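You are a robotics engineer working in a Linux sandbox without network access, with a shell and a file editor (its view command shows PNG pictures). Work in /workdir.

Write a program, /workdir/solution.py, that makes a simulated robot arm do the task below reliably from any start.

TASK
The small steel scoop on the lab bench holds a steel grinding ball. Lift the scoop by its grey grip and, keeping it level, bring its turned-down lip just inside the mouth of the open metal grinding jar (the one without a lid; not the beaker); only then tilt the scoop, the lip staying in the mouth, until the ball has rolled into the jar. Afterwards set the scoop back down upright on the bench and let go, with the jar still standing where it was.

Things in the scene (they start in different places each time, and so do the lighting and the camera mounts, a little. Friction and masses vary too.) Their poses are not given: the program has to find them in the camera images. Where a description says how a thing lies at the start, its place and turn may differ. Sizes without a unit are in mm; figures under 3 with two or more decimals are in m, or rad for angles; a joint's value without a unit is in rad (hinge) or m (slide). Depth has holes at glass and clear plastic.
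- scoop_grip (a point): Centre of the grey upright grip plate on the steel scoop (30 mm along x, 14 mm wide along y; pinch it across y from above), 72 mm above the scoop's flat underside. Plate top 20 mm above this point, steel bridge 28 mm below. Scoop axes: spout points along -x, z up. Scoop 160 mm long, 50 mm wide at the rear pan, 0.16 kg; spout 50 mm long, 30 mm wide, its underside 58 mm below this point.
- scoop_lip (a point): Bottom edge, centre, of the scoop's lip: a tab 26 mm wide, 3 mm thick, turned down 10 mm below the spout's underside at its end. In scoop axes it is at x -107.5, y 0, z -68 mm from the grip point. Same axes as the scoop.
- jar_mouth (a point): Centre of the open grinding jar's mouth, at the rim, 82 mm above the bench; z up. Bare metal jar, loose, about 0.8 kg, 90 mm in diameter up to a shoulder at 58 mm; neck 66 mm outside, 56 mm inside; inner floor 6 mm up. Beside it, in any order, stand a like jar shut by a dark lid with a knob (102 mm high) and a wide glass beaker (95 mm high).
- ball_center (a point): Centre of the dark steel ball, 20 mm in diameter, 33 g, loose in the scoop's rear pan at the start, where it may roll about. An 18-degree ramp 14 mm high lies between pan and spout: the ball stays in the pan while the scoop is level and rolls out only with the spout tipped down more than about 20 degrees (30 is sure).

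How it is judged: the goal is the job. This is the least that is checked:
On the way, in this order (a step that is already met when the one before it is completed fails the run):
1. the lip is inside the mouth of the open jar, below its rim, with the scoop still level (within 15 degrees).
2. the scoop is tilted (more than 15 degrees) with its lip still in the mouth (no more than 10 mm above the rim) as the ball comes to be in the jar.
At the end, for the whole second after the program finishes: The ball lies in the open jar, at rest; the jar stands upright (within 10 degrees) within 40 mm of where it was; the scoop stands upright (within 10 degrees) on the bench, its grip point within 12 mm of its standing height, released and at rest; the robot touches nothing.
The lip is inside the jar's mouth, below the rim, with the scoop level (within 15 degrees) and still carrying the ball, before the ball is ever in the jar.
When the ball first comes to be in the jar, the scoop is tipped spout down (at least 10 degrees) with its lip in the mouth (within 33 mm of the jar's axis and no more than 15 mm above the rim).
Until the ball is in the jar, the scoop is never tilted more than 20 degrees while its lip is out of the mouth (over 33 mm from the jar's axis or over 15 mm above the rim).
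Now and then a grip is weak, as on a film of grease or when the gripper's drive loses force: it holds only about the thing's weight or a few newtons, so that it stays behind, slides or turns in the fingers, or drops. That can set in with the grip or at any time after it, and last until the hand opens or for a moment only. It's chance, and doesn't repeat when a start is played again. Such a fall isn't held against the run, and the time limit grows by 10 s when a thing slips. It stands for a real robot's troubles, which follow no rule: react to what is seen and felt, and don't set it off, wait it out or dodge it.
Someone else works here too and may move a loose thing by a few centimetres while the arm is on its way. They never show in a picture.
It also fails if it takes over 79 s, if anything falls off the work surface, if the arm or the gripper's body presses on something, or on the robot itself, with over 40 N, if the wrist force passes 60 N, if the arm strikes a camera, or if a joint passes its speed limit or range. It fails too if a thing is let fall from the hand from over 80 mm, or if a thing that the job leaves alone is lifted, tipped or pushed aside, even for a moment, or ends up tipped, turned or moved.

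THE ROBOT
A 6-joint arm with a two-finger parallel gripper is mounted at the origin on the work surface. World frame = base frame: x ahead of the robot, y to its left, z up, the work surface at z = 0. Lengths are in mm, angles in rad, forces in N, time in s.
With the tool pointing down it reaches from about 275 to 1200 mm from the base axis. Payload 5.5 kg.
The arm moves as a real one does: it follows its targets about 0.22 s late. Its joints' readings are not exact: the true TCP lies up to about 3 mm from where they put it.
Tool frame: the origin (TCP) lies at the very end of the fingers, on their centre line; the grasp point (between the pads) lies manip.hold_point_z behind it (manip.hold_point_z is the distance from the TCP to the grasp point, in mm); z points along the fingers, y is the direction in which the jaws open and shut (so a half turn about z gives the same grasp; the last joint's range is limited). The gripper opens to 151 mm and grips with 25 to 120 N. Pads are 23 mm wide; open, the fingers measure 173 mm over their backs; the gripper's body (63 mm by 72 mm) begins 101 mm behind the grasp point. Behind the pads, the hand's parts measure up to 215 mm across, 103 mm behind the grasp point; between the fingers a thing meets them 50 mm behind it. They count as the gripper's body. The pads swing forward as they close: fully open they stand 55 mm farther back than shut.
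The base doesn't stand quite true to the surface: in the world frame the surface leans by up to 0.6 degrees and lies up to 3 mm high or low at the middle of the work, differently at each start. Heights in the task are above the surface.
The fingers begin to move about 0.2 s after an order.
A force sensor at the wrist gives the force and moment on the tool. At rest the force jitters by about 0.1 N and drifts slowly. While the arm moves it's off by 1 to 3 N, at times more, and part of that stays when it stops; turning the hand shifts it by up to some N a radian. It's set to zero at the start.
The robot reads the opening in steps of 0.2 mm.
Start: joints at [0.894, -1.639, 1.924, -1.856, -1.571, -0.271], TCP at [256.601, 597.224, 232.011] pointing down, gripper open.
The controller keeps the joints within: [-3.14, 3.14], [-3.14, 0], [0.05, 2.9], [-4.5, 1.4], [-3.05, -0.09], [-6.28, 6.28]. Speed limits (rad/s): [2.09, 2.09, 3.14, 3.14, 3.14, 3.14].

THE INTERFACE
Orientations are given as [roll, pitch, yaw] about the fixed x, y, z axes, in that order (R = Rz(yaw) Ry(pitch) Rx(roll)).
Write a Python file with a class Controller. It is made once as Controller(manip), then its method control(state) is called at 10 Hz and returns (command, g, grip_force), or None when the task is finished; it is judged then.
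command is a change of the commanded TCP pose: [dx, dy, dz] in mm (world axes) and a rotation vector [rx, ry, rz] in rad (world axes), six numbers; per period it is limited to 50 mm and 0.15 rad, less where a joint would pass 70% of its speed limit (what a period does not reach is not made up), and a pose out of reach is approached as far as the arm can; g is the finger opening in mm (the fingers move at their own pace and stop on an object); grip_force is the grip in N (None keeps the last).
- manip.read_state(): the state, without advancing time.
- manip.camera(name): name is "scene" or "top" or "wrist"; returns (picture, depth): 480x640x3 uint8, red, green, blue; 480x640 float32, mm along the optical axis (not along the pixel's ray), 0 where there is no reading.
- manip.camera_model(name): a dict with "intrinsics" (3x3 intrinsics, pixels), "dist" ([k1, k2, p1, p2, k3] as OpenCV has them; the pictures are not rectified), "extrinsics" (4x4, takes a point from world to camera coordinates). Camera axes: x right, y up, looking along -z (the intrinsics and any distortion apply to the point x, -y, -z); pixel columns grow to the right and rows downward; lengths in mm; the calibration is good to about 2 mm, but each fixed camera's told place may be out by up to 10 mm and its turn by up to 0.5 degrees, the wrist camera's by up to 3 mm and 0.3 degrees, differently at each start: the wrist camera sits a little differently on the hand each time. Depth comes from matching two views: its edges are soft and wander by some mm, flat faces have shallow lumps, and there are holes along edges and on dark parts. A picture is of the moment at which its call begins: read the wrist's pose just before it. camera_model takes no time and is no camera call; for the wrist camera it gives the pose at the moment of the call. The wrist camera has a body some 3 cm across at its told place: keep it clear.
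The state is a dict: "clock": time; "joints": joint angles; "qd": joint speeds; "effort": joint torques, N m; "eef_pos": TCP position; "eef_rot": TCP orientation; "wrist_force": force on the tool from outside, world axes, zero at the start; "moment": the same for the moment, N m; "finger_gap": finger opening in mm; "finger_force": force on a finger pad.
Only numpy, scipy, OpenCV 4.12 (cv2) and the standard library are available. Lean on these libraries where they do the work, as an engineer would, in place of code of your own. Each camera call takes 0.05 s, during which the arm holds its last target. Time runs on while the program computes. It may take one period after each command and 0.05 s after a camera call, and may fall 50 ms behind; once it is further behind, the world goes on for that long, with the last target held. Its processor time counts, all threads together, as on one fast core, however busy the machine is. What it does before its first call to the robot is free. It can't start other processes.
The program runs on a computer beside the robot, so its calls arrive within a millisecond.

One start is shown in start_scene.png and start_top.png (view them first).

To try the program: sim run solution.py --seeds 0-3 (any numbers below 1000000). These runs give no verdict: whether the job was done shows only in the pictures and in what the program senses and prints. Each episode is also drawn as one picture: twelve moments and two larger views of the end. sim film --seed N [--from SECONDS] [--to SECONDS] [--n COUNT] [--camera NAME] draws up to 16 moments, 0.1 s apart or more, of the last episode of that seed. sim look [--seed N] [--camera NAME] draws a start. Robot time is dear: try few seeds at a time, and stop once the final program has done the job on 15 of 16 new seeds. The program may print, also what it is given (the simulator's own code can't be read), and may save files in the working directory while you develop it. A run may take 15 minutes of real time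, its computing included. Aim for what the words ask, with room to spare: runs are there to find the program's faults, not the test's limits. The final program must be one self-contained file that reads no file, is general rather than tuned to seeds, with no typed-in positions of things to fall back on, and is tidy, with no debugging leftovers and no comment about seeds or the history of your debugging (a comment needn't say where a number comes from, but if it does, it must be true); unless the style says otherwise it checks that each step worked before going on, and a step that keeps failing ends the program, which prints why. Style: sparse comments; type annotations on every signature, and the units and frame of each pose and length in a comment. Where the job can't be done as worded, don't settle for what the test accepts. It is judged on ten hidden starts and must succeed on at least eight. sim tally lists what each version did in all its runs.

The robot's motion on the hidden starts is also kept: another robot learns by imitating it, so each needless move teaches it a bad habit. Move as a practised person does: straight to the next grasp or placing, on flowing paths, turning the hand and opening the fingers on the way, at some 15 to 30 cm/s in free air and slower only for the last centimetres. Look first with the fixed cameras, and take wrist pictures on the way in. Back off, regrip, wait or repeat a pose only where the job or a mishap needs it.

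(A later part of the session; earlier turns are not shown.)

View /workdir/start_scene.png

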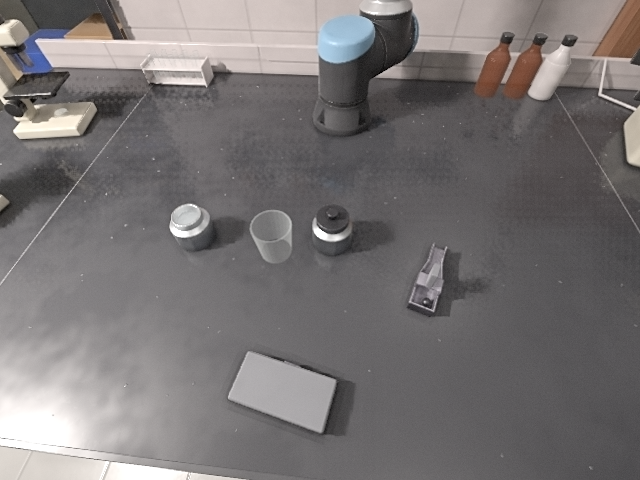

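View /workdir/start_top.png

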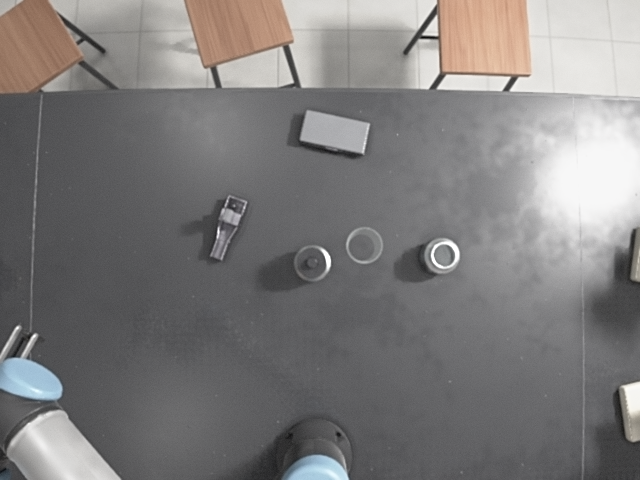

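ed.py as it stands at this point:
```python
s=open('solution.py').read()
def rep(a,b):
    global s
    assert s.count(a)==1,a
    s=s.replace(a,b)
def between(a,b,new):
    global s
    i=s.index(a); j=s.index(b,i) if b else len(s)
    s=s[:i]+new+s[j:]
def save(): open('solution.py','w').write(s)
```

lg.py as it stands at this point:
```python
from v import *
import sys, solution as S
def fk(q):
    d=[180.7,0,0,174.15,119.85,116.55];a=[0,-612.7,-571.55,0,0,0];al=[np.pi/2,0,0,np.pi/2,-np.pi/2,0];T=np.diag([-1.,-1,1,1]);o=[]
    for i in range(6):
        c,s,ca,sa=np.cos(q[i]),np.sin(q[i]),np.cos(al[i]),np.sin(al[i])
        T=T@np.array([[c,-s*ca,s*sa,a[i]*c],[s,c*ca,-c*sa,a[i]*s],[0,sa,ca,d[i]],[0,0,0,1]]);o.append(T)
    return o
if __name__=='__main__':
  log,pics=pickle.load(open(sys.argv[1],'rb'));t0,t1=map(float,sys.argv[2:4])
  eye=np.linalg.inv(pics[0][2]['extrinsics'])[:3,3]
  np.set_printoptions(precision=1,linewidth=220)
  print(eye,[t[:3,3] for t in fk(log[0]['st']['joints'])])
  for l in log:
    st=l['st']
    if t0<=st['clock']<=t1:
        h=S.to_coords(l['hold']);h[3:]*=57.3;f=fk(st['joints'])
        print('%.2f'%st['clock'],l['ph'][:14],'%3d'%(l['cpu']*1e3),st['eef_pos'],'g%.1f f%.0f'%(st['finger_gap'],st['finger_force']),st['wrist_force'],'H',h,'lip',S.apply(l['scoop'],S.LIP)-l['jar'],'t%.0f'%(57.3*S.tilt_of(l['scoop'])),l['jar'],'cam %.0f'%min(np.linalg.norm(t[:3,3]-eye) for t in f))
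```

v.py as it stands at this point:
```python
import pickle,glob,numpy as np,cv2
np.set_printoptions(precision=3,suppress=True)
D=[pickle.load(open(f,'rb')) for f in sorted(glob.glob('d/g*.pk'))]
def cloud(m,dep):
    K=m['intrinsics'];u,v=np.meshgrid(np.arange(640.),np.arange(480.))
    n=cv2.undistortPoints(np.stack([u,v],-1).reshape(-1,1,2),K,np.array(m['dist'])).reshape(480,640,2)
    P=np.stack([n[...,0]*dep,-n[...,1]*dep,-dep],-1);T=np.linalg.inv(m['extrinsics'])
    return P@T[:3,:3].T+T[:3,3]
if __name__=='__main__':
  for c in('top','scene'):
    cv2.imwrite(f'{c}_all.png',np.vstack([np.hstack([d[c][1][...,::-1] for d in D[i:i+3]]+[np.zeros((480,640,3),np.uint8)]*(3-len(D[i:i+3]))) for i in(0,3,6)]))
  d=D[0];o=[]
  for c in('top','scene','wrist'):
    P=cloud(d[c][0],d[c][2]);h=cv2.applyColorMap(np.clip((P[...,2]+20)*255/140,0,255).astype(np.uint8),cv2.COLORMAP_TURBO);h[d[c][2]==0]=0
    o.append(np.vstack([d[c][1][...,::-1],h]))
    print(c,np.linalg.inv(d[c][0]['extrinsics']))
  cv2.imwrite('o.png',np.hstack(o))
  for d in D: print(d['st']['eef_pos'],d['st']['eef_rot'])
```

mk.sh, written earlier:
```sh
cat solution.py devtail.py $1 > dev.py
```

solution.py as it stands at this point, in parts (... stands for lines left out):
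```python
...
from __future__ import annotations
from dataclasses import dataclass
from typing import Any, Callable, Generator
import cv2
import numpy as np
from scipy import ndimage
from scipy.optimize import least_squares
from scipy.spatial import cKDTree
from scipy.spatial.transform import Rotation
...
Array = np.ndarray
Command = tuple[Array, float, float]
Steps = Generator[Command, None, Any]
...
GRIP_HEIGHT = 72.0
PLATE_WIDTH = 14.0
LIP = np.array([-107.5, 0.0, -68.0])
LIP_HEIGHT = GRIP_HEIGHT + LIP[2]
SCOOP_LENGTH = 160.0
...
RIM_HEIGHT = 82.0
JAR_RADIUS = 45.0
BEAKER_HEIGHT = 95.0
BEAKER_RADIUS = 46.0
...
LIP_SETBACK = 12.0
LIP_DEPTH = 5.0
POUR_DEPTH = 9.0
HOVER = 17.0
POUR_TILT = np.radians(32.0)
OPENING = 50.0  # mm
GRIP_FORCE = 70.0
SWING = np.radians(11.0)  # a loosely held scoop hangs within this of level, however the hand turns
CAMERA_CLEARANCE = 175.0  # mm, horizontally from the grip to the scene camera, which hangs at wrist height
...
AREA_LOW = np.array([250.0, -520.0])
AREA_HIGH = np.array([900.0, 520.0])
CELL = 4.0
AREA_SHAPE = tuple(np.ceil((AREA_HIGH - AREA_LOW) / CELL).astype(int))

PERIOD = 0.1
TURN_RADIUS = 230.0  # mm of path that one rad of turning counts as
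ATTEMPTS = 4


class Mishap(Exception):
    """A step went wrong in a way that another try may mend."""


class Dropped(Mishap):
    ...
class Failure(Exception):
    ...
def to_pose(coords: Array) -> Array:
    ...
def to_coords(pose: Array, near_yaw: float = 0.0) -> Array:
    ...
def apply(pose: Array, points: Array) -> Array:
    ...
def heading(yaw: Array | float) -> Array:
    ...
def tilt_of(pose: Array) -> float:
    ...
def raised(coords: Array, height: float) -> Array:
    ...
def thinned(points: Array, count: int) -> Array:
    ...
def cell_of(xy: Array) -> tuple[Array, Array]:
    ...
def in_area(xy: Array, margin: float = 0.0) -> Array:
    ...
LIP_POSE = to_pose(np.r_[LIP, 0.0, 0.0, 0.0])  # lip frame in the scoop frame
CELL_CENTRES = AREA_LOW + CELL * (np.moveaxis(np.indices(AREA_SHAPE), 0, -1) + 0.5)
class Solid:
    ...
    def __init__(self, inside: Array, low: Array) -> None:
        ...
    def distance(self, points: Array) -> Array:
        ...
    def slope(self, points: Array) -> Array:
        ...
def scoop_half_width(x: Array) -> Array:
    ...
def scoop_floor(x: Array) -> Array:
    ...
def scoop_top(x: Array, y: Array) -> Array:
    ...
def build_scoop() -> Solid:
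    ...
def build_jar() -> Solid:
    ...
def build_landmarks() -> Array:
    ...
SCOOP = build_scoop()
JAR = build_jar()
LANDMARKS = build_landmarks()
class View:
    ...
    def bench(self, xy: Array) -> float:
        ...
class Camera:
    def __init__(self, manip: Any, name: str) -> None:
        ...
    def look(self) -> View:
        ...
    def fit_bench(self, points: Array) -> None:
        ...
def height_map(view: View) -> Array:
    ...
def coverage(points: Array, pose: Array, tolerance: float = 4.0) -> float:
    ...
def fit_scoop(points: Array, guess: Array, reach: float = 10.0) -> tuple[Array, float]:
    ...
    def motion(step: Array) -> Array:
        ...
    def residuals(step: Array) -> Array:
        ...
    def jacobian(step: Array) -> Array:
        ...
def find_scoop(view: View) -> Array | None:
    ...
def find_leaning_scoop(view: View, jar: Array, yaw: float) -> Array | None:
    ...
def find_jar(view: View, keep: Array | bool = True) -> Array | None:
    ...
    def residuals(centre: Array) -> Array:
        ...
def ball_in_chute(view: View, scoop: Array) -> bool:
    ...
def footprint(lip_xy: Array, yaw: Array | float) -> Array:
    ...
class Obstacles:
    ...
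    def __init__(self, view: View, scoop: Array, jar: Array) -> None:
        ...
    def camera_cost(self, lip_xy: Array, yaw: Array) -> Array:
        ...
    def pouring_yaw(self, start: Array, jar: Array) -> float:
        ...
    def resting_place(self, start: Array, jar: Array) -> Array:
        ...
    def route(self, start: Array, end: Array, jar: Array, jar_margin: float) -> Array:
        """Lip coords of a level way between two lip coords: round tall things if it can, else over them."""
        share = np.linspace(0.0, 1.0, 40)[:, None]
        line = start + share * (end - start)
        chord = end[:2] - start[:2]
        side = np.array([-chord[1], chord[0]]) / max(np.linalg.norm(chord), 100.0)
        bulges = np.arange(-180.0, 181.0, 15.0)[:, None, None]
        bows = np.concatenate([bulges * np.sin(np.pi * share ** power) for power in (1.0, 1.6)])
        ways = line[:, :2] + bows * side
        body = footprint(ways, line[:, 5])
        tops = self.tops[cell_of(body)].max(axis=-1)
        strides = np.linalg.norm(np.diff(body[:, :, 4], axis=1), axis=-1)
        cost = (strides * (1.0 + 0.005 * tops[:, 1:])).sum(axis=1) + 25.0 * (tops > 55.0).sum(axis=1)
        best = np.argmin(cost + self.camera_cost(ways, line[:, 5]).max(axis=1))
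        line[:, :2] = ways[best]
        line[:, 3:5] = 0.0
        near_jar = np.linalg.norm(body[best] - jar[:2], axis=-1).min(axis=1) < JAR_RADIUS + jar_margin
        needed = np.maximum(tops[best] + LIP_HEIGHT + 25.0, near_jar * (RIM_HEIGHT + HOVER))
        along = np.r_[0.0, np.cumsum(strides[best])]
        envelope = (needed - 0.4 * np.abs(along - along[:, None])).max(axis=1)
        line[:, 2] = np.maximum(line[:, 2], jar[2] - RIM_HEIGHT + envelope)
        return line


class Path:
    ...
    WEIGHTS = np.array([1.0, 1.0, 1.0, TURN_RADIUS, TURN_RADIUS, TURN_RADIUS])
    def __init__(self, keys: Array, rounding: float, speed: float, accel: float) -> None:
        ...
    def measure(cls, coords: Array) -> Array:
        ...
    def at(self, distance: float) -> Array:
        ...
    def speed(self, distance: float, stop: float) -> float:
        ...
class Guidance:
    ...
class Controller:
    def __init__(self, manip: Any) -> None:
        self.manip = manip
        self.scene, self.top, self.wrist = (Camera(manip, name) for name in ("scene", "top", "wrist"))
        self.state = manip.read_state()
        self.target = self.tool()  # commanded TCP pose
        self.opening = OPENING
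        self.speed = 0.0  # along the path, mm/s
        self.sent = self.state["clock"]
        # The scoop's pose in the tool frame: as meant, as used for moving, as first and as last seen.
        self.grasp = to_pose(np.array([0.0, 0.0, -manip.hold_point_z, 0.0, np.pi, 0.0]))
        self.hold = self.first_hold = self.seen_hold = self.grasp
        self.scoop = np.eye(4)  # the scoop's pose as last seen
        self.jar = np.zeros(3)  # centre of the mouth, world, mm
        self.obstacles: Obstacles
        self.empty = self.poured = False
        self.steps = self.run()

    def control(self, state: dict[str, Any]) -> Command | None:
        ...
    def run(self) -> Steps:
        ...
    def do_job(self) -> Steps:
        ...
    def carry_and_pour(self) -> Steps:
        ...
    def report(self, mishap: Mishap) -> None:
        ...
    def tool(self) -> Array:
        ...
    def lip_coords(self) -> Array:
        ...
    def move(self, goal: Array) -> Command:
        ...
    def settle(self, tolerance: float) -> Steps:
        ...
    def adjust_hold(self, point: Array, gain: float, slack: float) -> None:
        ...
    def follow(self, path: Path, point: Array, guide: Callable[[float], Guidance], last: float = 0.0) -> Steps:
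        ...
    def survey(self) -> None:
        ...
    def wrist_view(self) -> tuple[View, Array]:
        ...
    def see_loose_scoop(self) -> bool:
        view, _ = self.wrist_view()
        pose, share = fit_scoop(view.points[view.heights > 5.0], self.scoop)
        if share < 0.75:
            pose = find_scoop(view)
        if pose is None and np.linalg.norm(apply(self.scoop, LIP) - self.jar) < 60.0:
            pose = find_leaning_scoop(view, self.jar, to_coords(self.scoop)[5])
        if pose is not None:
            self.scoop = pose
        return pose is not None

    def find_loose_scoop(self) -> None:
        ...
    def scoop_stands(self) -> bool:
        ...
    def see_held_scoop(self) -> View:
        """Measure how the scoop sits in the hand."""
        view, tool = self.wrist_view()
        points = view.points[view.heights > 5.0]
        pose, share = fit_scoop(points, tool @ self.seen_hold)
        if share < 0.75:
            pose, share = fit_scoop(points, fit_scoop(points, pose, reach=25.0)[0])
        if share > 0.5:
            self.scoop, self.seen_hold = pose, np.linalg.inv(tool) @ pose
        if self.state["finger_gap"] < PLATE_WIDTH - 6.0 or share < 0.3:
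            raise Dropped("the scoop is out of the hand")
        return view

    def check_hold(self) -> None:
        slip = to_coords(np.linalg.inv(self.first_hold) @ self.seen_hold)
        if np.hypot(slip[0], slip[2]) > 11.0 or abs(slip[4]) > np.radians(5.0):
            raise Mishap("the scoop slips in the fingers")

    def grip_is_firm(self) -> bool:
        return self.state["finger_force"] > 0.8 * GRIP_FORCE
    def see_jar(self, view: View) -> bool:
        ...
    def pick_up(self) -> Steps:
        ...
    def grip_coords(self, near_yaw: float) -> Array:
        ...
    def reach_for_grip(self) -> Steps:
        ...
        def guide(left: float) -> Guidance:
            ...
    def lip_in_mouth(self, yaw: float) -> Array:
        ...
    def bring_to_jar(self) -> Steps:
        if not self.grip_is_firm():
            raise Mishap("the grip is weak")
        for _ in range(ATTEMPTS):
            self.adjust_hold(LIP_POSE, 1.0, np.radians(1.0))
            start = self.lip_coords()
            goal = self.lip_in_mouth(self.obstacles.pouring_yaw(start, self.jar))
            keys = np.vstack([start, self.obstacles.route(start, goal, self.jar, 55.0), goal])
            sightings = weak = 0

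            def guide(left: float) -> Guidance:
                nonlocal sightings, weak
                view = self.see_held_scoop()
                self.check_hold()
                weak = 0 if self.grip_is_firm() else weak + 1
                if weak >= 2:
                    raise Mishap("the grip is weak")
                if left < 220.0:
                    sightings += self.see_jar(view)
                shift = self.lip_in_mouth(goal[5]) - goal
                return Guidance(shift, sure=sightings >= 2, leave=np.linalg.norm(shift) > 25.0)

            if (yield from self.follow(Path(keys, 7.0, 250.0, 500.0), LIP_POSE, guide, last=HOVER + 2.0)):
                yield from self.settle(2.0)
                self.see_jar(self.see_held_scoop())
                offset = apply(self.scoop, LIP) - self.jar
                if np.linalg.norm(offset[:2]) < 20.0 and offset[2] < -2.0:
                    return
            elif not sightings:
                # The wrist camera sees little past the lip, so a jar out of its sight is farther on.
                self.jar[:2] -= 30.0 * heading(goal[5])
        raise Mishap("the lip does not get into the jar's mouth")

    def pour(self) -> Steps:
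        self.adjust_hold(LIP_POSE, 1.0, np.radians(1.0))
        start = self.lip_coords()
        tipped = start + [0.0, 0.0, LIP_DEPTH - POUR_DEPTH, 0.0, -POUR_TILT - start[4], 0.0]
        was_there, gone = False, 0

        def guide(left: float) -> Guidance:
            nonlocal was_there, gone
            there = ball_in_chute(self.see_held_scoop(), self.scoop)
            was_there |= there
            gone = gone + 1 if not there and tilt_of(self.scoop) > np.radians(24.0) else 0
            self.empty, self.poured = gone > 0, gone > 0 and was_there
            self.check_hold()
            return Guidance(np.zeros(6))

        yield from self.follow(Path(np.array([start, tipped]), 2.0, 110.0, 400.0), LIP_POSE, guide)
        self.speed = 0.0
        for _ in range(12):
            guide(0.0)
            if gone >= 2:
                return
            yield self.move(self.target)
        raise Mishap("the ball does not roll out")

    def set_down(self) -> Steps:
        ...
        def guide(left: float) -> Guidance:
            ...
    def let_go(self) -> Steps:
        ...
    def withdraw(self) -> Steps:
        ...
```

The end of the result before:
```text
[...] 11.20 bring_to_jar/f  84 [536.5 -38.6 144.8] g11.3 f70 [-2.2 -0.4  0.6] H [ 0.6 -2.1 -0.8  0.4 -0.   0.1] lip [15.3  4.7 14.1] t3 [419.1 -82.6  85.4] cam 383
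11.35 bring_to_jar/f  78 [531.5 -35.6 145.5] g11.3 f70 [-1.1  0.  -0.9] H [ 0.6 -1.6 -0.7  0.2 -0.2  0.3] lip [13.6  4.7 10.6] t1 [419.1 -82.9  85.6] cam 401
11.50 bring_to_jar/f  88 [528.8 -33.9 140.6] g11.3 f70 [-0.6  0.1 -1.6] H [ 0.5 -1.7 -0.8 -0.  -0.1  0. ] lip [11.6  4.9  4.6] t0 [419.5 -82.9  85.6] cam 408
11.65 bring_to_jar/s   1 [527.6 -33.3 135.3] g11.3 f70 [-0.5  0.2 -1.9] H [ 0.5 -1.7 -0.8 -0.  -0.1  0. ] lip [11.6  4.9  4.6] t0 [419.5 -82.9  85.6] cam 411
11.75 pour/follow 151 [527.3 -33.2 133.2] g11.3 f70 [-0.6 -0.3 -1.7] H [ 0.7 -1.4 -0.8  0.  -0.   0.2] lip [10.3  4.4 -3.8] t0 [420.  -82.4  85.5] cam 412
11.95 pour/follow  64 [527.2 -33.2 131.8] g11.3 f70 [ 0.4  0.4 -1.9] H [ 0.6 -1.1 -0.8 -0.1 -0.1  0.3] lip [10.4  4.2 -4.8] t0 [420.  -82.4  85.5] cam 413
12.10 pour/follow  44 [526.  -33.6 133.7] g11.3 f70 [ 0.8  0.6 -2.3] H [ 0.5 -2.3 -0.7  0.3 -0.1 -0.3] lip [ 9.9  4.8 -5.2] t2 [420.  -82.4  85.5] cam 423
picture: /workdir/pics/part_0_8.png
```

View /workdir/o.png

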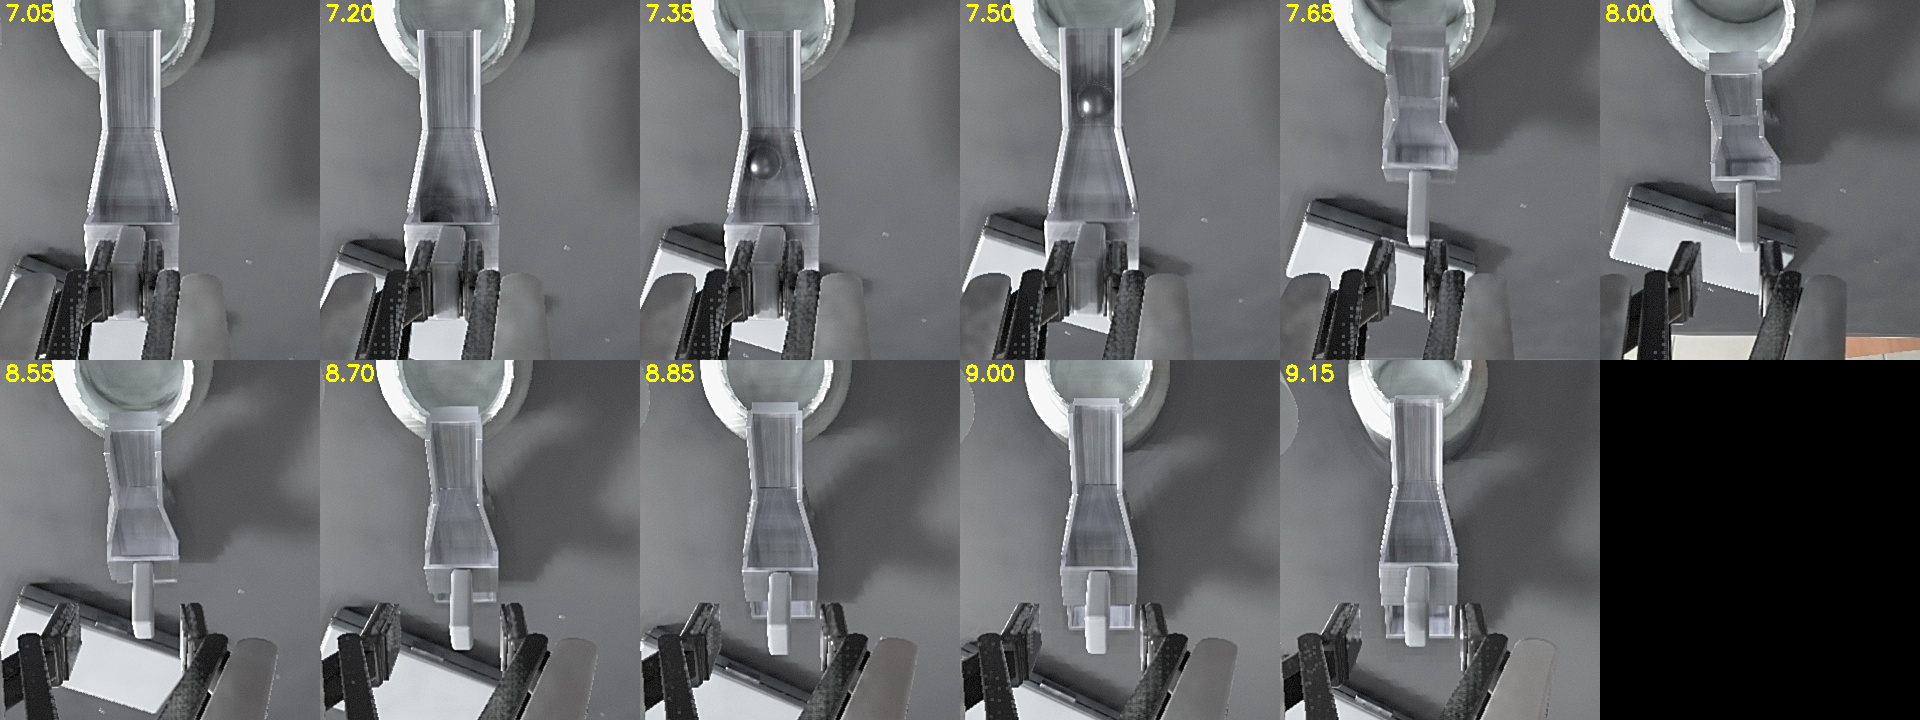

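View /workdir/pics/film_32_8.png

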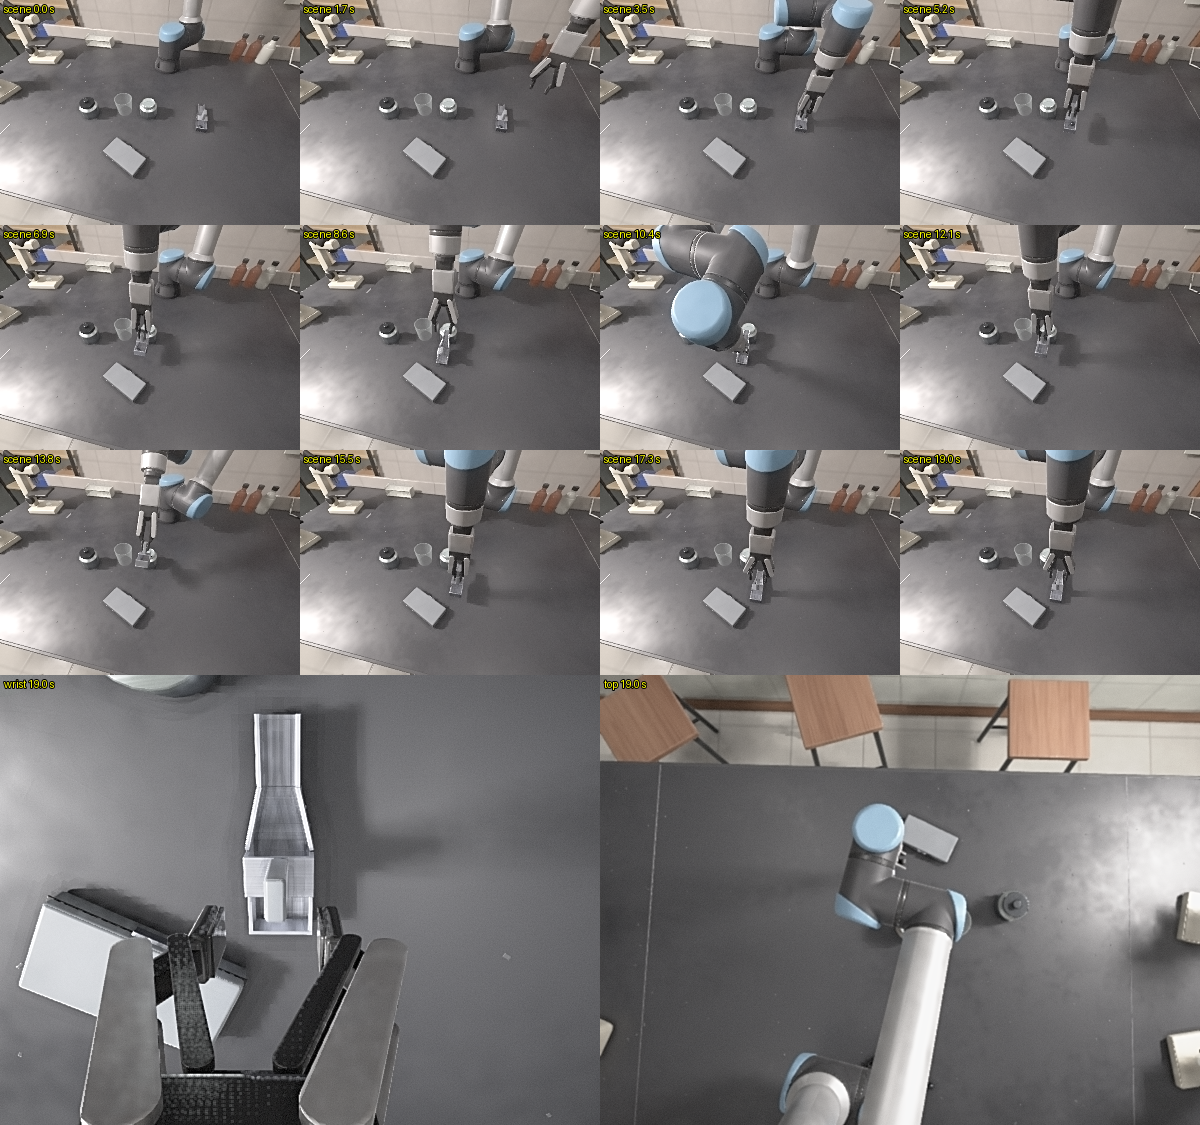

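```bash
cd /workdir; python3 - <<'E'
from ed import *
between("        if share < 0.75:\n            pose, share = fit_scoop(points, fit","    def check_hold",'''        for pitch in (0.0, 0.25, -0.25):
            if share < 0.75:
                guess = tool @ self.seen_hold @ to_pose(np.array([0.0, 0.0, 0.0, 0.0, pitch, 0.0]))
                retry = fit_scoop(points, fit_scoop(points, guess, reach=25.0)[0])
                pose, share = retry if retry[1] > share else (pose, share)
        self.unseen = 0 if share > 0.6 else self.unseen + 1
        if not self.unseen:
            self.scoop, self.seen_hold = pose, np.linalg.inv(tool) @ pose
        if self.state["finger_gap"] < PLATE_WIDTH - 6.0 or (self.unseen and self.state["finger_force"] < 0.5):
            raise Dropped("the scoop is out of the hand")
        return view

''')
rep('''            raise Mishap("the scoop slips in the fingers")
''','''            raise Mishap("the scoop slips in the fingers")
        if self.unseen > 2:
            raise Mishap("the held scoop is out of sight")
''')
rep("        self.empty = self.poured = False\n","        self.empty = self.poured = False\n        self.unseen = 0  # pictures in a row that did not show the held scoop\n")
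save()
E
cat > mov.py <<'E'

_D=Controller
class Controller(_D):
    def survey(s):
        super().survey(); s.k=int(s.jar[0]*7)%4; a=s.k*np.pi/2; s.off=45*heading(a); s.scoop[:2,3]+=45*heading(a+.5); s.did=False; print('OFF',s.off)
    def pick_up(s):
        yield from super().pick_up()
        if not s.did: s.jar[:2]+=s.off; s.did=True
E
sh mk.sh mov.py; rm d/r_*; sim run dev.py --seeds 14-21 | grep -v drawn| cut -c1-250
```

```text
seed 14: stopped at 12.50 s: the program stopped with an error, or used up its computing time (12.5 s)
  peaks (forces smoothed over 0.04 s; joint_speed as a share of its limit): {'wrist_N': 6.89, 'joint_speed': 0.53}
  printed:
    Traceback (most recent call last):
      File "/workdir/dev.py", line 866, in control
        print(f,' '.join(s.marks)); P=[l for l in s.log if l['ph'].startswith('pour')]; G=[l for l in s.log if l['ph']=='pick_up']; np.set_printoptions(precision=1,suppress=True); print('scoop moved',(G[0]['scoop']-s.log[0]['scoop'])[:2,3],'jar moved
                                                                                                                                                                                                         ~^^^
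    IndexError: list index out of range
    OFF [-4.5000000e+01  5.5109106e-15]
    Done: the ball is poured and the scoop stands on the bench.
    d/r_533_-90.pk pick_up@0.0 bring_to_jar@4.4 pour@6.7 set_down@8.5 let_go@11.1 withdraw@11.4 @12.3
seed 15: stopped at 14.40 s: the program stopped with an error, or used up its computing time (14.4 s)
  peaks (forces smoothed over 0.04 s; joint_speed as a share of its limit): {'wrist_N': 9.88, 'joint_speed': 0.53}
  printed:
    Traceback (most recent call last):
      File "/workdir/dev.py", line 866, in control
        print(f,' '.join(s.marks)); P=[l for l in s.log if l['ph'].startswith('pour')]; G=[l for l in s.log if l['ph']=='pick_up']; np.set_printoptions(precision=1,suppress=True); print('scoop moved',(G[0]['scoop']-s.log[0]['scoop'])[:2,3],'jar moved
                                                                                                                                                                                                         ~^^^
    IndexError: list index out of range
    OFF [2.7554553e-15 4.5000000e+01]
    Done: the ball is poured and the scoop stands on the bench.
    d/r_473_-293.pk pick_up@0.0 bring_to_jar@3.5 pour@8.8 set_down@10.4 let_go@12.9 withdraw@13.3 @14.2
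seed 16: stopped at 18.05 s: the program stopped with an error, or used up its computing time (18.05 s)
  peaks (forces smoothed over 0.04 s; joint_speed as a share of its limit): {'wrist_N': 10.58, 'joint_speed': 0.56}
  printed:
    Traceback (most recent call last):
      File "/workdir/dev.py", line 866, in control
        print(f,' '.join(s.marks)); P=[l for l in s.log if l['ph'].startswith('pour')]; G=[l for l in s.log if l['ph']=='pick_up']; np.set_printoptions(precision=1,suppress=True); print('scoop moved',(G[0]['scoop']-s.log[0]['scoop'])[:2,3],'jar moved
                                                                                                                                                                                                         ~^^^
    IndexError: list index out of range
    OFF [-8.26636589e-15 -4.50000000e+01]
    3.9 s: the grip is weak.
    6.3 s: the grip is weak.
    Done: the ball is poured and the scoop stands on the bench.
    d/r_601_-296.pk pick_up@0.0 bring_to_jar@3.5 set_down@3.9 let_go@4.5 pick_up@4.9 bring_to_jar@6.0 set_down@6.3 let_go@7.0 pick_up@7.3 bring_to_jar@8.4 pour@12.3 set_down@14.1 let_go@16.6 withdraw@17.0 @17.9
seed 17: stopped at 12.50 s: the program stopped with an error, or used up its computing time (12.5 s)
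  peaks (forces smoothed over 0.04 s; joint_speed as a share of its limit): {'wrist_N': 8.96, 'joint_speed': 0.55}
  printed:
    Traceback (most recent call last):
      File "/workdir/dev.py", line 866, in control
        print(f,' '.join(s.marks)); P=[l for l in s.log if l['ph'].startswith('pour')]; G=[l for l in s.log if l['ph']=='pick_up']; np.set_printoptions(precision=1,suppress=True); print('scoop moved',(G[0]['scoop']-s.log[0]['scoop'])[:2,3],'jar moved
                                                                                                                                                                                                         ~^^^
    IndexError: list index out of range
    OFF [2.7554553e-15 4.5000000e+01]
    Done: the ball is poured and the scoop stands on the bench.
    d/r_459_72.pk pick_up@0.0 bring_to_jar@3.9 pour@6.9 set_down@8.6 let_go@11.1 withdraw@11.4 @12.3
seed 18: stopped at 13.10 s: the program stopped with an error, or used up its computing time (13.1 s)
  peaks (forces smoothed over 0.04 s; joint_speed as a share of its limit): {'wrist_N': 10.01, 'joint_speed': 0.53}
  printed:
    Traceback (most recent call last):
      File "/workdir/dev.py", line 866, in control
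        print(f,' '.join(s.marks)); P=[l for l in s.log if l['ph'].startswith('pour')]; G=[l for l in s.log if l['ph']=='pick_up']; np.set_printoptions(precision=1,suppress=True); print('scoop moved',(G[0]['scoop']-s.log[0]['scoop'])[:2,3],'jar moved
                                                                                                                                                                                                         ~^^^
    IndexError: list index out of range
    OFF [2.7554553e-15 4.5000000e+01]
    Done: the ball is poured and the scoop stands on the bench.
    d/r_505_-7.pk pick_up@0.0 bring_to_jar@4.5 pour@7.2 set_down@9.1 let_go@11.7 withdraw@12.1 @12.9
seed 19: stopped at 11.85 s: the program stopped with an error, or used up its computing time (11.85 s)
  peaks (forces smoothed over 0.04 s; joint_speed as a share of its limit): {'wrist_N': 10.33, 'joint_speed': 0.54}
  printed:
    Traceback (most recent call last):
      File "/workdir/dev.py", line 866, in control
        print(f,' '.join(s.marks)); P=[l for l in s.log if l['ph'].startswith('pour')]; G=[l for l in s.log if l['ph']=='pick_up']; np.set_printoptions(precision=1,suppress=True); print('scoop moved',(G[0]['scoop']-s.log[0]['scoop'])[:2,3],'jar moved
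                                                                                                                                                                                                         ~^^^
    IndexError: list index out of range
    OFF [-8.26636589e-15 -4.50000000e+01]
    Done: the ball is poured and the scoop stands on the bench.
    d/r_510_-27.pk pick_up@0.0 bring_to_jar@3.6 pour@6.2 set_down@7.8 let_go@10.4 withdraw@10.8 @11.7
seed 20: stopped at 12.90 s: the program stopped with an error, or used up its computing time (12.9 s)
  peaks (forces smoothed over 0.04 s; joint_speed as a share of its limit): {'wrist_N': 9.93, 'joint_speed': 0.55}
  printed:
    Traceback (most recent call last):
      File "/workdir/dev.py", line 866, in control
        print(f,' '.join(s.marks)); P=[l for l in s.log if l['ph'].startswith('pour')]; G=[l for l in s.log if l['ph']=='pick_up']; np.set_printoptions(precision=1,suppress=True); print('scoop moved',(G[0]['scoop']-s.log[0]['scoop'])[:2,3],'jar moved
                                                                                                                                                                                                         ~^^^
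    IndexError: list index out of range
    OFF [-8.26636589e-15 -4.50000000e+01]
    Done: the ball is poured and the scoop stands on the bench.
    d/r_560_-285.pk pick_up@0.0 bring_to_jar@3.6 pour@7.2 set_down@8.9 let_go@11.4 withdraw@11.8 @12.8
seed 21: stopped at 12.25 s: the program stopped with an error, or used up its computing time (12.25 s)
  peaks (forces smoothed over 0.04 s; joint_speed as a share of its limit): {'wrist_N': 8.91, 'joint_speed': 0.47}
  printed:
    Traceback (most recent call last):
      File "/workdir/dev.py", line 866, in control
        print(f,' '.join(s.marks)); P=[l for l in s.log if l['ph'].startswith('pour')]; G=[l for l in s.log if l['ph']=='pick_up']; np.set_printoptions(precision=1,suppress=True); print('scoop moved',(G[0]['scoop']-s.log[0]['scoop'])[:2,3],'jar moved
                                                                                                                                                                                                         ~^^^
    IndexError: list index out of range
    OFF [45.  0.]
    Done: the ball is poured and the scoop stands on the bench.
    d/r_557_-57.pk pick_up@0.0 bring_to_jar@3.5 pour@6.2 set_down@8.0 let_go@10.8 withdraw@11.2 @12.1
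8 run
```

```bash
cd /workdir; sed -i "s/if l\['ph'\]=='pick_up'\]/if l['ph'].startswith('bring')]/" devtail.py; sh mk.sh mov.py; sim run dev.py --seeds 15-16 | grep -v drawn| cut -c1-250; python3 lg.py d/r_601_-296.pk 3 5 | cut -c1-190;  python3 lg.py d/r_473_-293.pk 6 9.2 | cut -c1-190
```

```text
seed 15: ran (15.7 s)
  peaks (forces smoothed over 0.04 s; joint_speed as a share of its limit): {'wrist_N': 9.88, 'joint_speed': 0.53}
  printed:
    OFF [2.7554553e-15 4.5000000e+01]
    Done: the ball is poured and the scoop stands on the bench.
    d/r_473_-293.pk pick_up@0.0 bring_to_jar@3.5 pour@8.8 set_down@10.4 let_go@12.9 withdraw@13.3 @14.2
    scoop moved [ 20.4 -52.9] jar moved [  6.9 -48.5] lip [array([11.1, -3. , -4. ]), array([10.3, -3. , -9.4])] cam 249 minF 70
seed 16: ran (14.7 s)
  peaks (forces smoothed over 0.04 s; joint_speed as a share of its limit): {'wrist_N': 10.58, 'joint_speed': 0.56}
  printed:
    OFF [-8.26636589e-15 -4.50000000e+01]
    Done: the ball is poured and the scoop stands on the bench.
    d/r_601_-296.pk pick_up@0.0 bring_to_jar@3.5 pour@7.7 set_down@9.4 let_go@11.9 withdraw@12.3 @13.2
    scoop moved [-21.5  32.7] jar moved [-0.5 39.6] lip [array([ 9.7,  6.6, -3.7]), array([ 8.9,  6.7, -9.3])] cam 222 minF 70
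2 run
[948.1  61.8 600.6] [array([  0. ,   0. , 180.7]), array([-26. , -32.4, 792. ]), array([317.4, 395.1, 631. ]), array([181.7, 504.2, 631. ]), array([256.7, 597.6, 631. ]), array([256.7, 597.6
3.00 pick_up/pick_u   0 [485.1 280.2  62.7] g49.9 f0 [-0.   0.5 -0.6] H [0. 0. 0. 0. 0. 0.] lip [-223.4  561.8  -76.6] t1 [ 601.6 -296.2   84.6] cam 530
3.10 pick_up/pick_u  61 [485.1 280.2  59.8] g49.9 f0 [ 0.2  0.6 -0.1] H [0. 0. 0. 0. 0. 0.] lip [-223.4  561.8  -76.6] t1 [ 601.6 -296.2   84.6] cam 531
3.25 pick_up/pick_u  15 [485.1 280.2  58. ] g43.6 f0 [ 0.   0.4 -0.2] H [0. 0. 0. 0. 0. 0.] lip [-223.4  561.8  -76.6] t1 [ 601.6 -296.2   84.6] cam 531
3.35 pick_up/pick_u   1 [485.1 280.2  57.6] g27.6 f0 [ 0.2  0.5 -0. ] H [0. 0. 0. 0. 0. 0.] lip [-223.4  561.8  -76.6] t1 [ 601.6 -296.2   84.6] cam 532
3.45 pick_up/pick_u   0 [485.2 280.2  57.6] g12.5 f47 [-11.2  -3.   26. ] H [0. 0. 0. 0. 0. 0.] lip [-223.4  561.8  -76.6] t1 [ 601.6 -296.2   84.6] cam 532
3.55 bring_to_jar/f 119 [485.7 280.3  57.9] g11.5 f71 [-0.9  0.6  7.7] H [-0.3 -1.7 -0.6  0.3  0.5  0.1] lip [-223.   559.6  -76.4] t1 [ 601.6 -296.2   84.6] cam 531
3.75 bring_to_jar/f  41 [485.5 280.2  58.1] g11.5 f70 [ 0.7  0.4 -2.3] H [-0.4 -1.3 -0.5 -0.2  0.3 -0. ] lip [-223.1  559.5  -76.3] t0 [ 601.6 -296.2   84.6] cam 531
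3.90 bring_to_jar/f  61 [485.1 279.9  63.7] g11.5 f70 [-0.3  0.6 -2.1] H [-0.3 -1.8 -0.2 -0.   0.1 -0.3] lip [-223.1  559.5  -70.9] t0 [ 601.6 -296.2   84.6] cam 530
4.05 bring_to_jar/f  68 [489.  278.2  73.5] g11.5 f70 [-2.   1.3 -1.6] H [-0.3 -1.8 -0.3 -0.   0.1 -0.4] lip [-219.2  557.6  -61.1] t0 [ 601.6 -296.2   84.6] cam 523
4.20 bring_to_jar/f  55 [503.3 271.2  78.9] g11.5 f70 [-1.4  0.7 -1.3] H [-0.3 -1.7 -0.2 -0.4  0.  -0.7] lip [-204.8  549.9  -55.8] t0 [ 601.6 -296.2   84.6] cam 506
4.35 bring_to_jar/f  41 [528.2 258.8  80.9] g11.5 f70 [-0.8  1.6 -1.6] H [ 0.  -2.2 -0.2  0.1  0.1 -0.5] lip [-179.2  535.4  -53.6] t0 [ 601.6 -296.2   84.6] cam 479
4.50 bring_to_jar/f  61 [558.2 243.1  81.6] g11.5 f70 [-0.9  0.6 -1.2] H [ 0.6 -1.9 -0.3 -0.2  0.1 -0.6] lip [-148.2  517.7  -53.2] t0 [ 601.6 -296.2   84.6] cam 446
4.65 bring_to_jar/f  50 [589.3 225.5  81.8] g11.5 f70 [-1.3  0.8 -2. ] H [-0.1 -1.8 -0.3 -0.2  0.1 -0.6] lip [-117.4  497.9  -52.8] t0 [ 601.6 -296.2   84.6] cam 412
4.80 bring_to_jar/f  57 [619.7 206.4  81.8] g11.5 f70 [ 0.5  1.4 -0.7] H [-0.3 -2.1 -0.3 -0.2  0.2 -0.8] lip [-86.6 476.2 -52.7] t0 [ 601.6 -296.2   84.6] cam 378
4.95 bring_to_jar/f  58 [648.8 185.4  81.9] g11.5 f70 [ 0.4  0.4 -1.5] H [-0.2 -2.1 -0.4 -0.3  0.2 -0.7] lip [-56.8 452.7 -52.6] t0 [ 601.6 -296.2   84.6] cam 345
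[938.8  29.8 583.4] [array([  0. ,   0. , 180.7]), array([-26. , -32.4, 792. ]), array([317.4, 395.1, 631. ]), array([181.7, 504.2, 631. ]), array([256.7, 597.6, 631. ]), array([256.7, 597.6
6.10 bring_to_jar/f  66 [722.4 -89.8 132.7] g11.5 f70 [-0.1  1.  -3. ] H [ 0.4 -4.5 -0.5  0.5  0.  -0.5] lip [154.1 254.4   3.4] t1 [ 474.  -293.    78.9] cam 252
6.25 bring_to_jar/f  57 [ 725.1 -125.   146.4] g11.5 f70 [ 1.5  0.7 -1.6] H [ 0.3 -4.6 -0.6  0.7  0.  -0.4] lip [156.8 219.1  16.9] t1 [ 474.  -293.    78.9] cam 266
6.40 bring_to_jar/f  70 [ 720.8 -160.   160.3] g11.5 f70 [ 1.  -0.9 -2.2] H [ 0.4 -4.5 -0.6  0.5  0.  -0.5] lip [152.6 184.1  30.9] t0 [ 474.  -293.    78.9] cam 290
6.55 bring_to_jar/f  73 [ 710.8 -191.5  172.4] g11.5 f70 [ 0.2  1.3 -1.5] H [ 0.3 -4.5 -0.4  0.3 -0.1 -0.7] lip [142.7 152.7  42.9] t0 [ 474.  -293.    78.9] cam 318
6.70 bring_to_jar/f  81 [ 694.4 -222.9  178.1] g11.5 f70 [ 1.2  0.1 -1. ] H [ 0.2 -4.9 -0.4  0.5 -0.1 -0.7] lip [126.1 121.4  48.7] t0 [ 474.  -293.    78.9] cam 351
6.85 bring_to_jar/f 131 [ 673.  -253.5  180. ] g11.5 f70 [-0.4  0.6 -1.9] H [ 0.2 -4.5 -0.5  0.4 -0.  -0.4] lip [ 91.7 127.3  51.4] t0 [ 479.2 -339.4   78.2] cam 388
7.05 bring_to_jar/f  86 [ 646.9 -286.   179.6] g11.5 f70 [-4.1  0.9 -1.4] H [-0.1 -5.  -0.5  0.9  0.  -0.7] lip [ 72.2 105.8  51.1] t1 [ 480.3 -340.3   78.1] cam 430
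7.20 bring_to_jar/f  58 [ 652.8 -307.2  176.2] g11.5 f70 [-1.4  0.7 -2.1] H [-0.1 -5.1 -0.4  0.8 -0.  -0.7] lip [78.  83.2 47.7] t1 [ 479.7 -340.1   78.1] cam 442
7.35 bring_to_jar/f  69 [ 671.  -332.3  169.8] g11.5 f70 [ 0.6  0.2 -1.8] H [ 0.1 -4.6 -0.5  0.4  0.  -0.6] lip [95.2 55.9 41.3] t0 [ 479.7 -340.1   78.1] cam 450
7.50 bring_to_jar/f  76 [ 685.8 -355.4  161.8] g11.5 f70 [ 1.  -0.1 -2. ] H [ 0.7 -4.7 -0.8  1.3  0.1 -0.1] lip [109.4  30.3  33.2] t1 [ 479.7 -340.1   78.1] cam 461
7.65 bring_to_jar/f  58 [ 688.9 -372.6  153.4] g11.5 f70 [ 1.1 -1.2 -2.4] H [ 0.8 -4.7 -0.7  1.1  0.  -0.2] lip [111.4  10.6  24.8] t1 [ 479.7 -340.1   78.1] cam 470
7.80 bring_to_jar/f  71 [ 677.8 -382.1  147.9] g11.5 f70 [ 1.8 -0.9 -2.4] H [ 0.3 -4.6 -0.4  0.8 -0.1 -0.3] lip [98.9 -1.4 19.3] t1 [ 479.7 -340.1   78.1] cam 483
7.95 bring_to_jar/f  75 [ 653.7 -384.7  146.3] g11.5 f70 [ 0.5 -1.  -2.8] H [ 0.1 -4.9 -0.5  0.3 -0.  -0.9] lip [73.7 -6.1 17.6] t0 [ 479.7 -340.1   78.1] cam 499
8.10 bring_to_jar/f  82 [ 627.5 -383.   145.9] g11.5 f70 [-1.6  0.6 -1.7] H [ 0.3 -4.6 -0.5  0.6  0.1 -0.4] lip [45.6 -6.6 17.5] t1 [ 480.9 -340.1   78.1] cam 515
8.25 bring_to_jar/f  83 [ 608.7 -380.7  144.8] g11.5 f70 [-1.3  0.1 -1.2] H [ 0.  -4.5 -0.4  0.7 -0.  -0.3] lip [27.3 -4.8 16.1] t1 [ 479.8 -340.8   78.2] cam 527
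8.40 bring_to_jar/f  76 [ 598.7 -379.1  138.3] g11.5 f70 [-1.  -0.2 -2.1] H [ 0.  -4.7 -0.5  0.7 -0.  -0.6] lip [16.1 -3.3  9.5] t1 [ 480.8 -341.1   78.3] cam 533
8.55 bring_to_jar/s   1 [ 594.7 -378.6  131.4] g11.5 f70 [-0.8 -0.2 -2. ] H [ 0.  -4.7 -0.5  0.7 -0.  -0.6] lip [16.1 -3.3  9.5] t1 [ 480.8 -341.1   78.3] cam 536
8.65 bring_to_jar/s   1 [ 593.9 -378.7  127.9] g11.5 f70 [-0.6  0.2 -2.2] H [ 0.  -4.7 -0.5  0.7 -0.  -0.6] lip [16.1 -3.3  9.5] t1 [ 480.8 -341.1   78.3] cam 537
8.75 pour/follow 150 [ 593.6 -378.8  125.5] g11.5 f70 [-0.3 -0.2 -2.1] H [ 0.2 -4.8 -0.5  0.4 -0.1 -0.9] lip [11.1 -3.  -4. ] t0 [ 480.9 -341.6   78.3] cam 537
8.95 pour/follow  44 [ 593.5 -379.   124. ] g11.5 f70 [ 0.3 -0.3 -2.4] H [ 0.2 -4.8 -0.5  0.5 -0.1 -0.8] lip [11.1 -3.1 -5.1] t1 [ 480.9 -341.6   78.3] cam 538
9.10 pour/follow  63 [ 592.4 -378.7  125.9] g11.5 f70 [ 1.3 -0.3 -2.3] H [ 0.1 -4.5 -0.4  0.2 -0.  -0.9] lip [10.8 -3.2 -5.4] t1 [ 480.9 -341.6   78.3] cam 542
```

```bash
cd /workdir; python3 - <<'E'
from ed import *
rep('''        cost = (strides * (1.0 + 0.005 * tops[:, 1:])).sum(axis=1) + 25.0 * (tops > 55.0).sum(axis=1)
''','''        in_the_way = np.where(tops > start[2] - jar[2] + RIM_HEIGHT - 10.0, tops, 0.0)[:, 1:]
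        cost = (strides * (1.0 + 0.005 * in_the_way + 2.0 * (in_the_way > 55.0))).sum(axis=1)
''')
rep("ATTEMPTS = 4","ATTEMPTS = 5")
rep('''            self.adjust_hold(LIP_POSE, 1.0, np.radians(1.0))
            start = self.lip_coords()
            goal = self.lip_in''','''            self.speed = min(self.speed, 100.0)
            self.adjust_hold(LIP_POSE, 1.0, np.radians(1.0))
            start = self.lip_coords()
            goal = self.lip_in''')
save()
E
cat > watch.py <<'E'

_D=Controller
class Controller(_D):
    def set_down(s):
        if not s.poured:
            yield from super().set_down(); return
        a=s.lip_coords(); b=a.copy(); b[4]=0; b[2]+=60; c=b.copy(); c[:2]=s.jar[:2]-25*heading(a[5])+50*heading(a[5]-np.pi/2)
        yield from s.follow(Path(np.array([a,b,c]),7.,300.,800.),LIP_POSE,lambda l:Guidance(np.zeros(6)))
        for i in range(40):
            s.wrist_view(); yield s.move(s.target)
        raise Failure('watch')
E
sh mk.sh watch.py; rm d/r_*; sim run dev.py --seeds 22-25 | grep -v drawn| cut -c1-250
cat > w.py <<'E'
from v import *
R=[]
for f in glob.glob('d/r_*'):
    log,pics=pickle.load(open(f,'rb'));t0=[l for l in log if l['ph'].startswith('pour')][-1]['st']['clock'];o=[]
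    W=[p for p in pics if p[0]=='wrist'][-37::3]
    for n,st,m,im,dep in W[:12]:
        c=m['extrinsics']@np.r_[log[-1]['jar'],1];K=m['intrinsics'];u=int(K[0,2]+K[0,0]*c[0]/-c[2]);v=int(K[1,2]-K[0,0]*c[1]/-c[2])
        im=cv2.getRectSubPix(cv2.imdecode(im,1),(106,106),(u,v));im=cv2.resize(im,(160,160));cv2.putText(im,'%.1f'%(st['clock']-t0),(2,14),0,.5,(0,0,255),1);o.append(im)
    R.append(np.hstack(o))
cv2.imwrite('o.png',np.vstack(R))
E
python3 w.py
```

View /workdir/o.png

```text
seed 22: ran (16.45 s)
  peaks (forces smoothed over 0.04 s; joint_speed as a share of its limit): {'wrist_N': 9.81, 'joint_speed': 0.54}
  printed:
    Stopped: watch.
    d/r_433_14.pk pick_up@0.0 bring_to_jar@3.6 pour@5.8 set_down@7.5 @15.1
    scoop moved [13.5 -4.9] jar moved [11.4 -1.9] lip [array([12.2,  1.3, -4.2]), array([10.9,  1. , -9. ])] cam 411 minF 70
seed 23: ran (17.45 s)
  peaks (forces smoothed over 0.04 s; joint_speed as a share of its limit): {'wrist_N': 10.75, 'joint_speed': 0.51}
  printed:
    Stopped: watch.
    d/r_551_-185.pk pick_up@0.0 bring_to_jar@3.6 pour@7.0 set_down@8.7 @16.1
    scoop moved [-0.3  2.4] jar moved [ 6.7 -2.6] lip [array([10.7, -4.2, -4. ]), array([10.4, -4.1, -9.3])] cam 306 minF 70
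seed 24: ran (16.4 s, 0.05 s of it while the program computed)
  peaks (forces smoothed over 0.04 s; joint_speed as a share of its limit): {'wrist_N': 10.5, 'joint_speed': 0.54}
  printed:
    Stopped: watch.
    d/r_432_47.pk pick_up@0.0 bring_to_jar@3.8 pour@5.9 set_down@7.6 @14.9
    scoop moved [  5.1 -13.2] jar moved [ 0.5 -6.4] lip [array([11.6,  1.6, -4.2]), array([11.4,  2.2, -8.9])] cam 384 minF 70
seed 25: ran (16.95 s)
  peaks (forces smoothed over 0.04 s; joint_speed as a share of its limit): {'wrist_N': 10.73, 'joint_speed': 0.57}
  printed:
    Stopped: watch.
    d/r_591_-154.pk pick_up@0.0 bring_to_jar@3.5 pour@6.5 set_down@8.2 @15.6
    scoop moved [ 8.8 -3. ] jar moved [8.9 1.2] lip [array([11. ,  1.9, -4.2]), array([10.5,  2. , -9.4])] cam 313 minF 70
4 run
```

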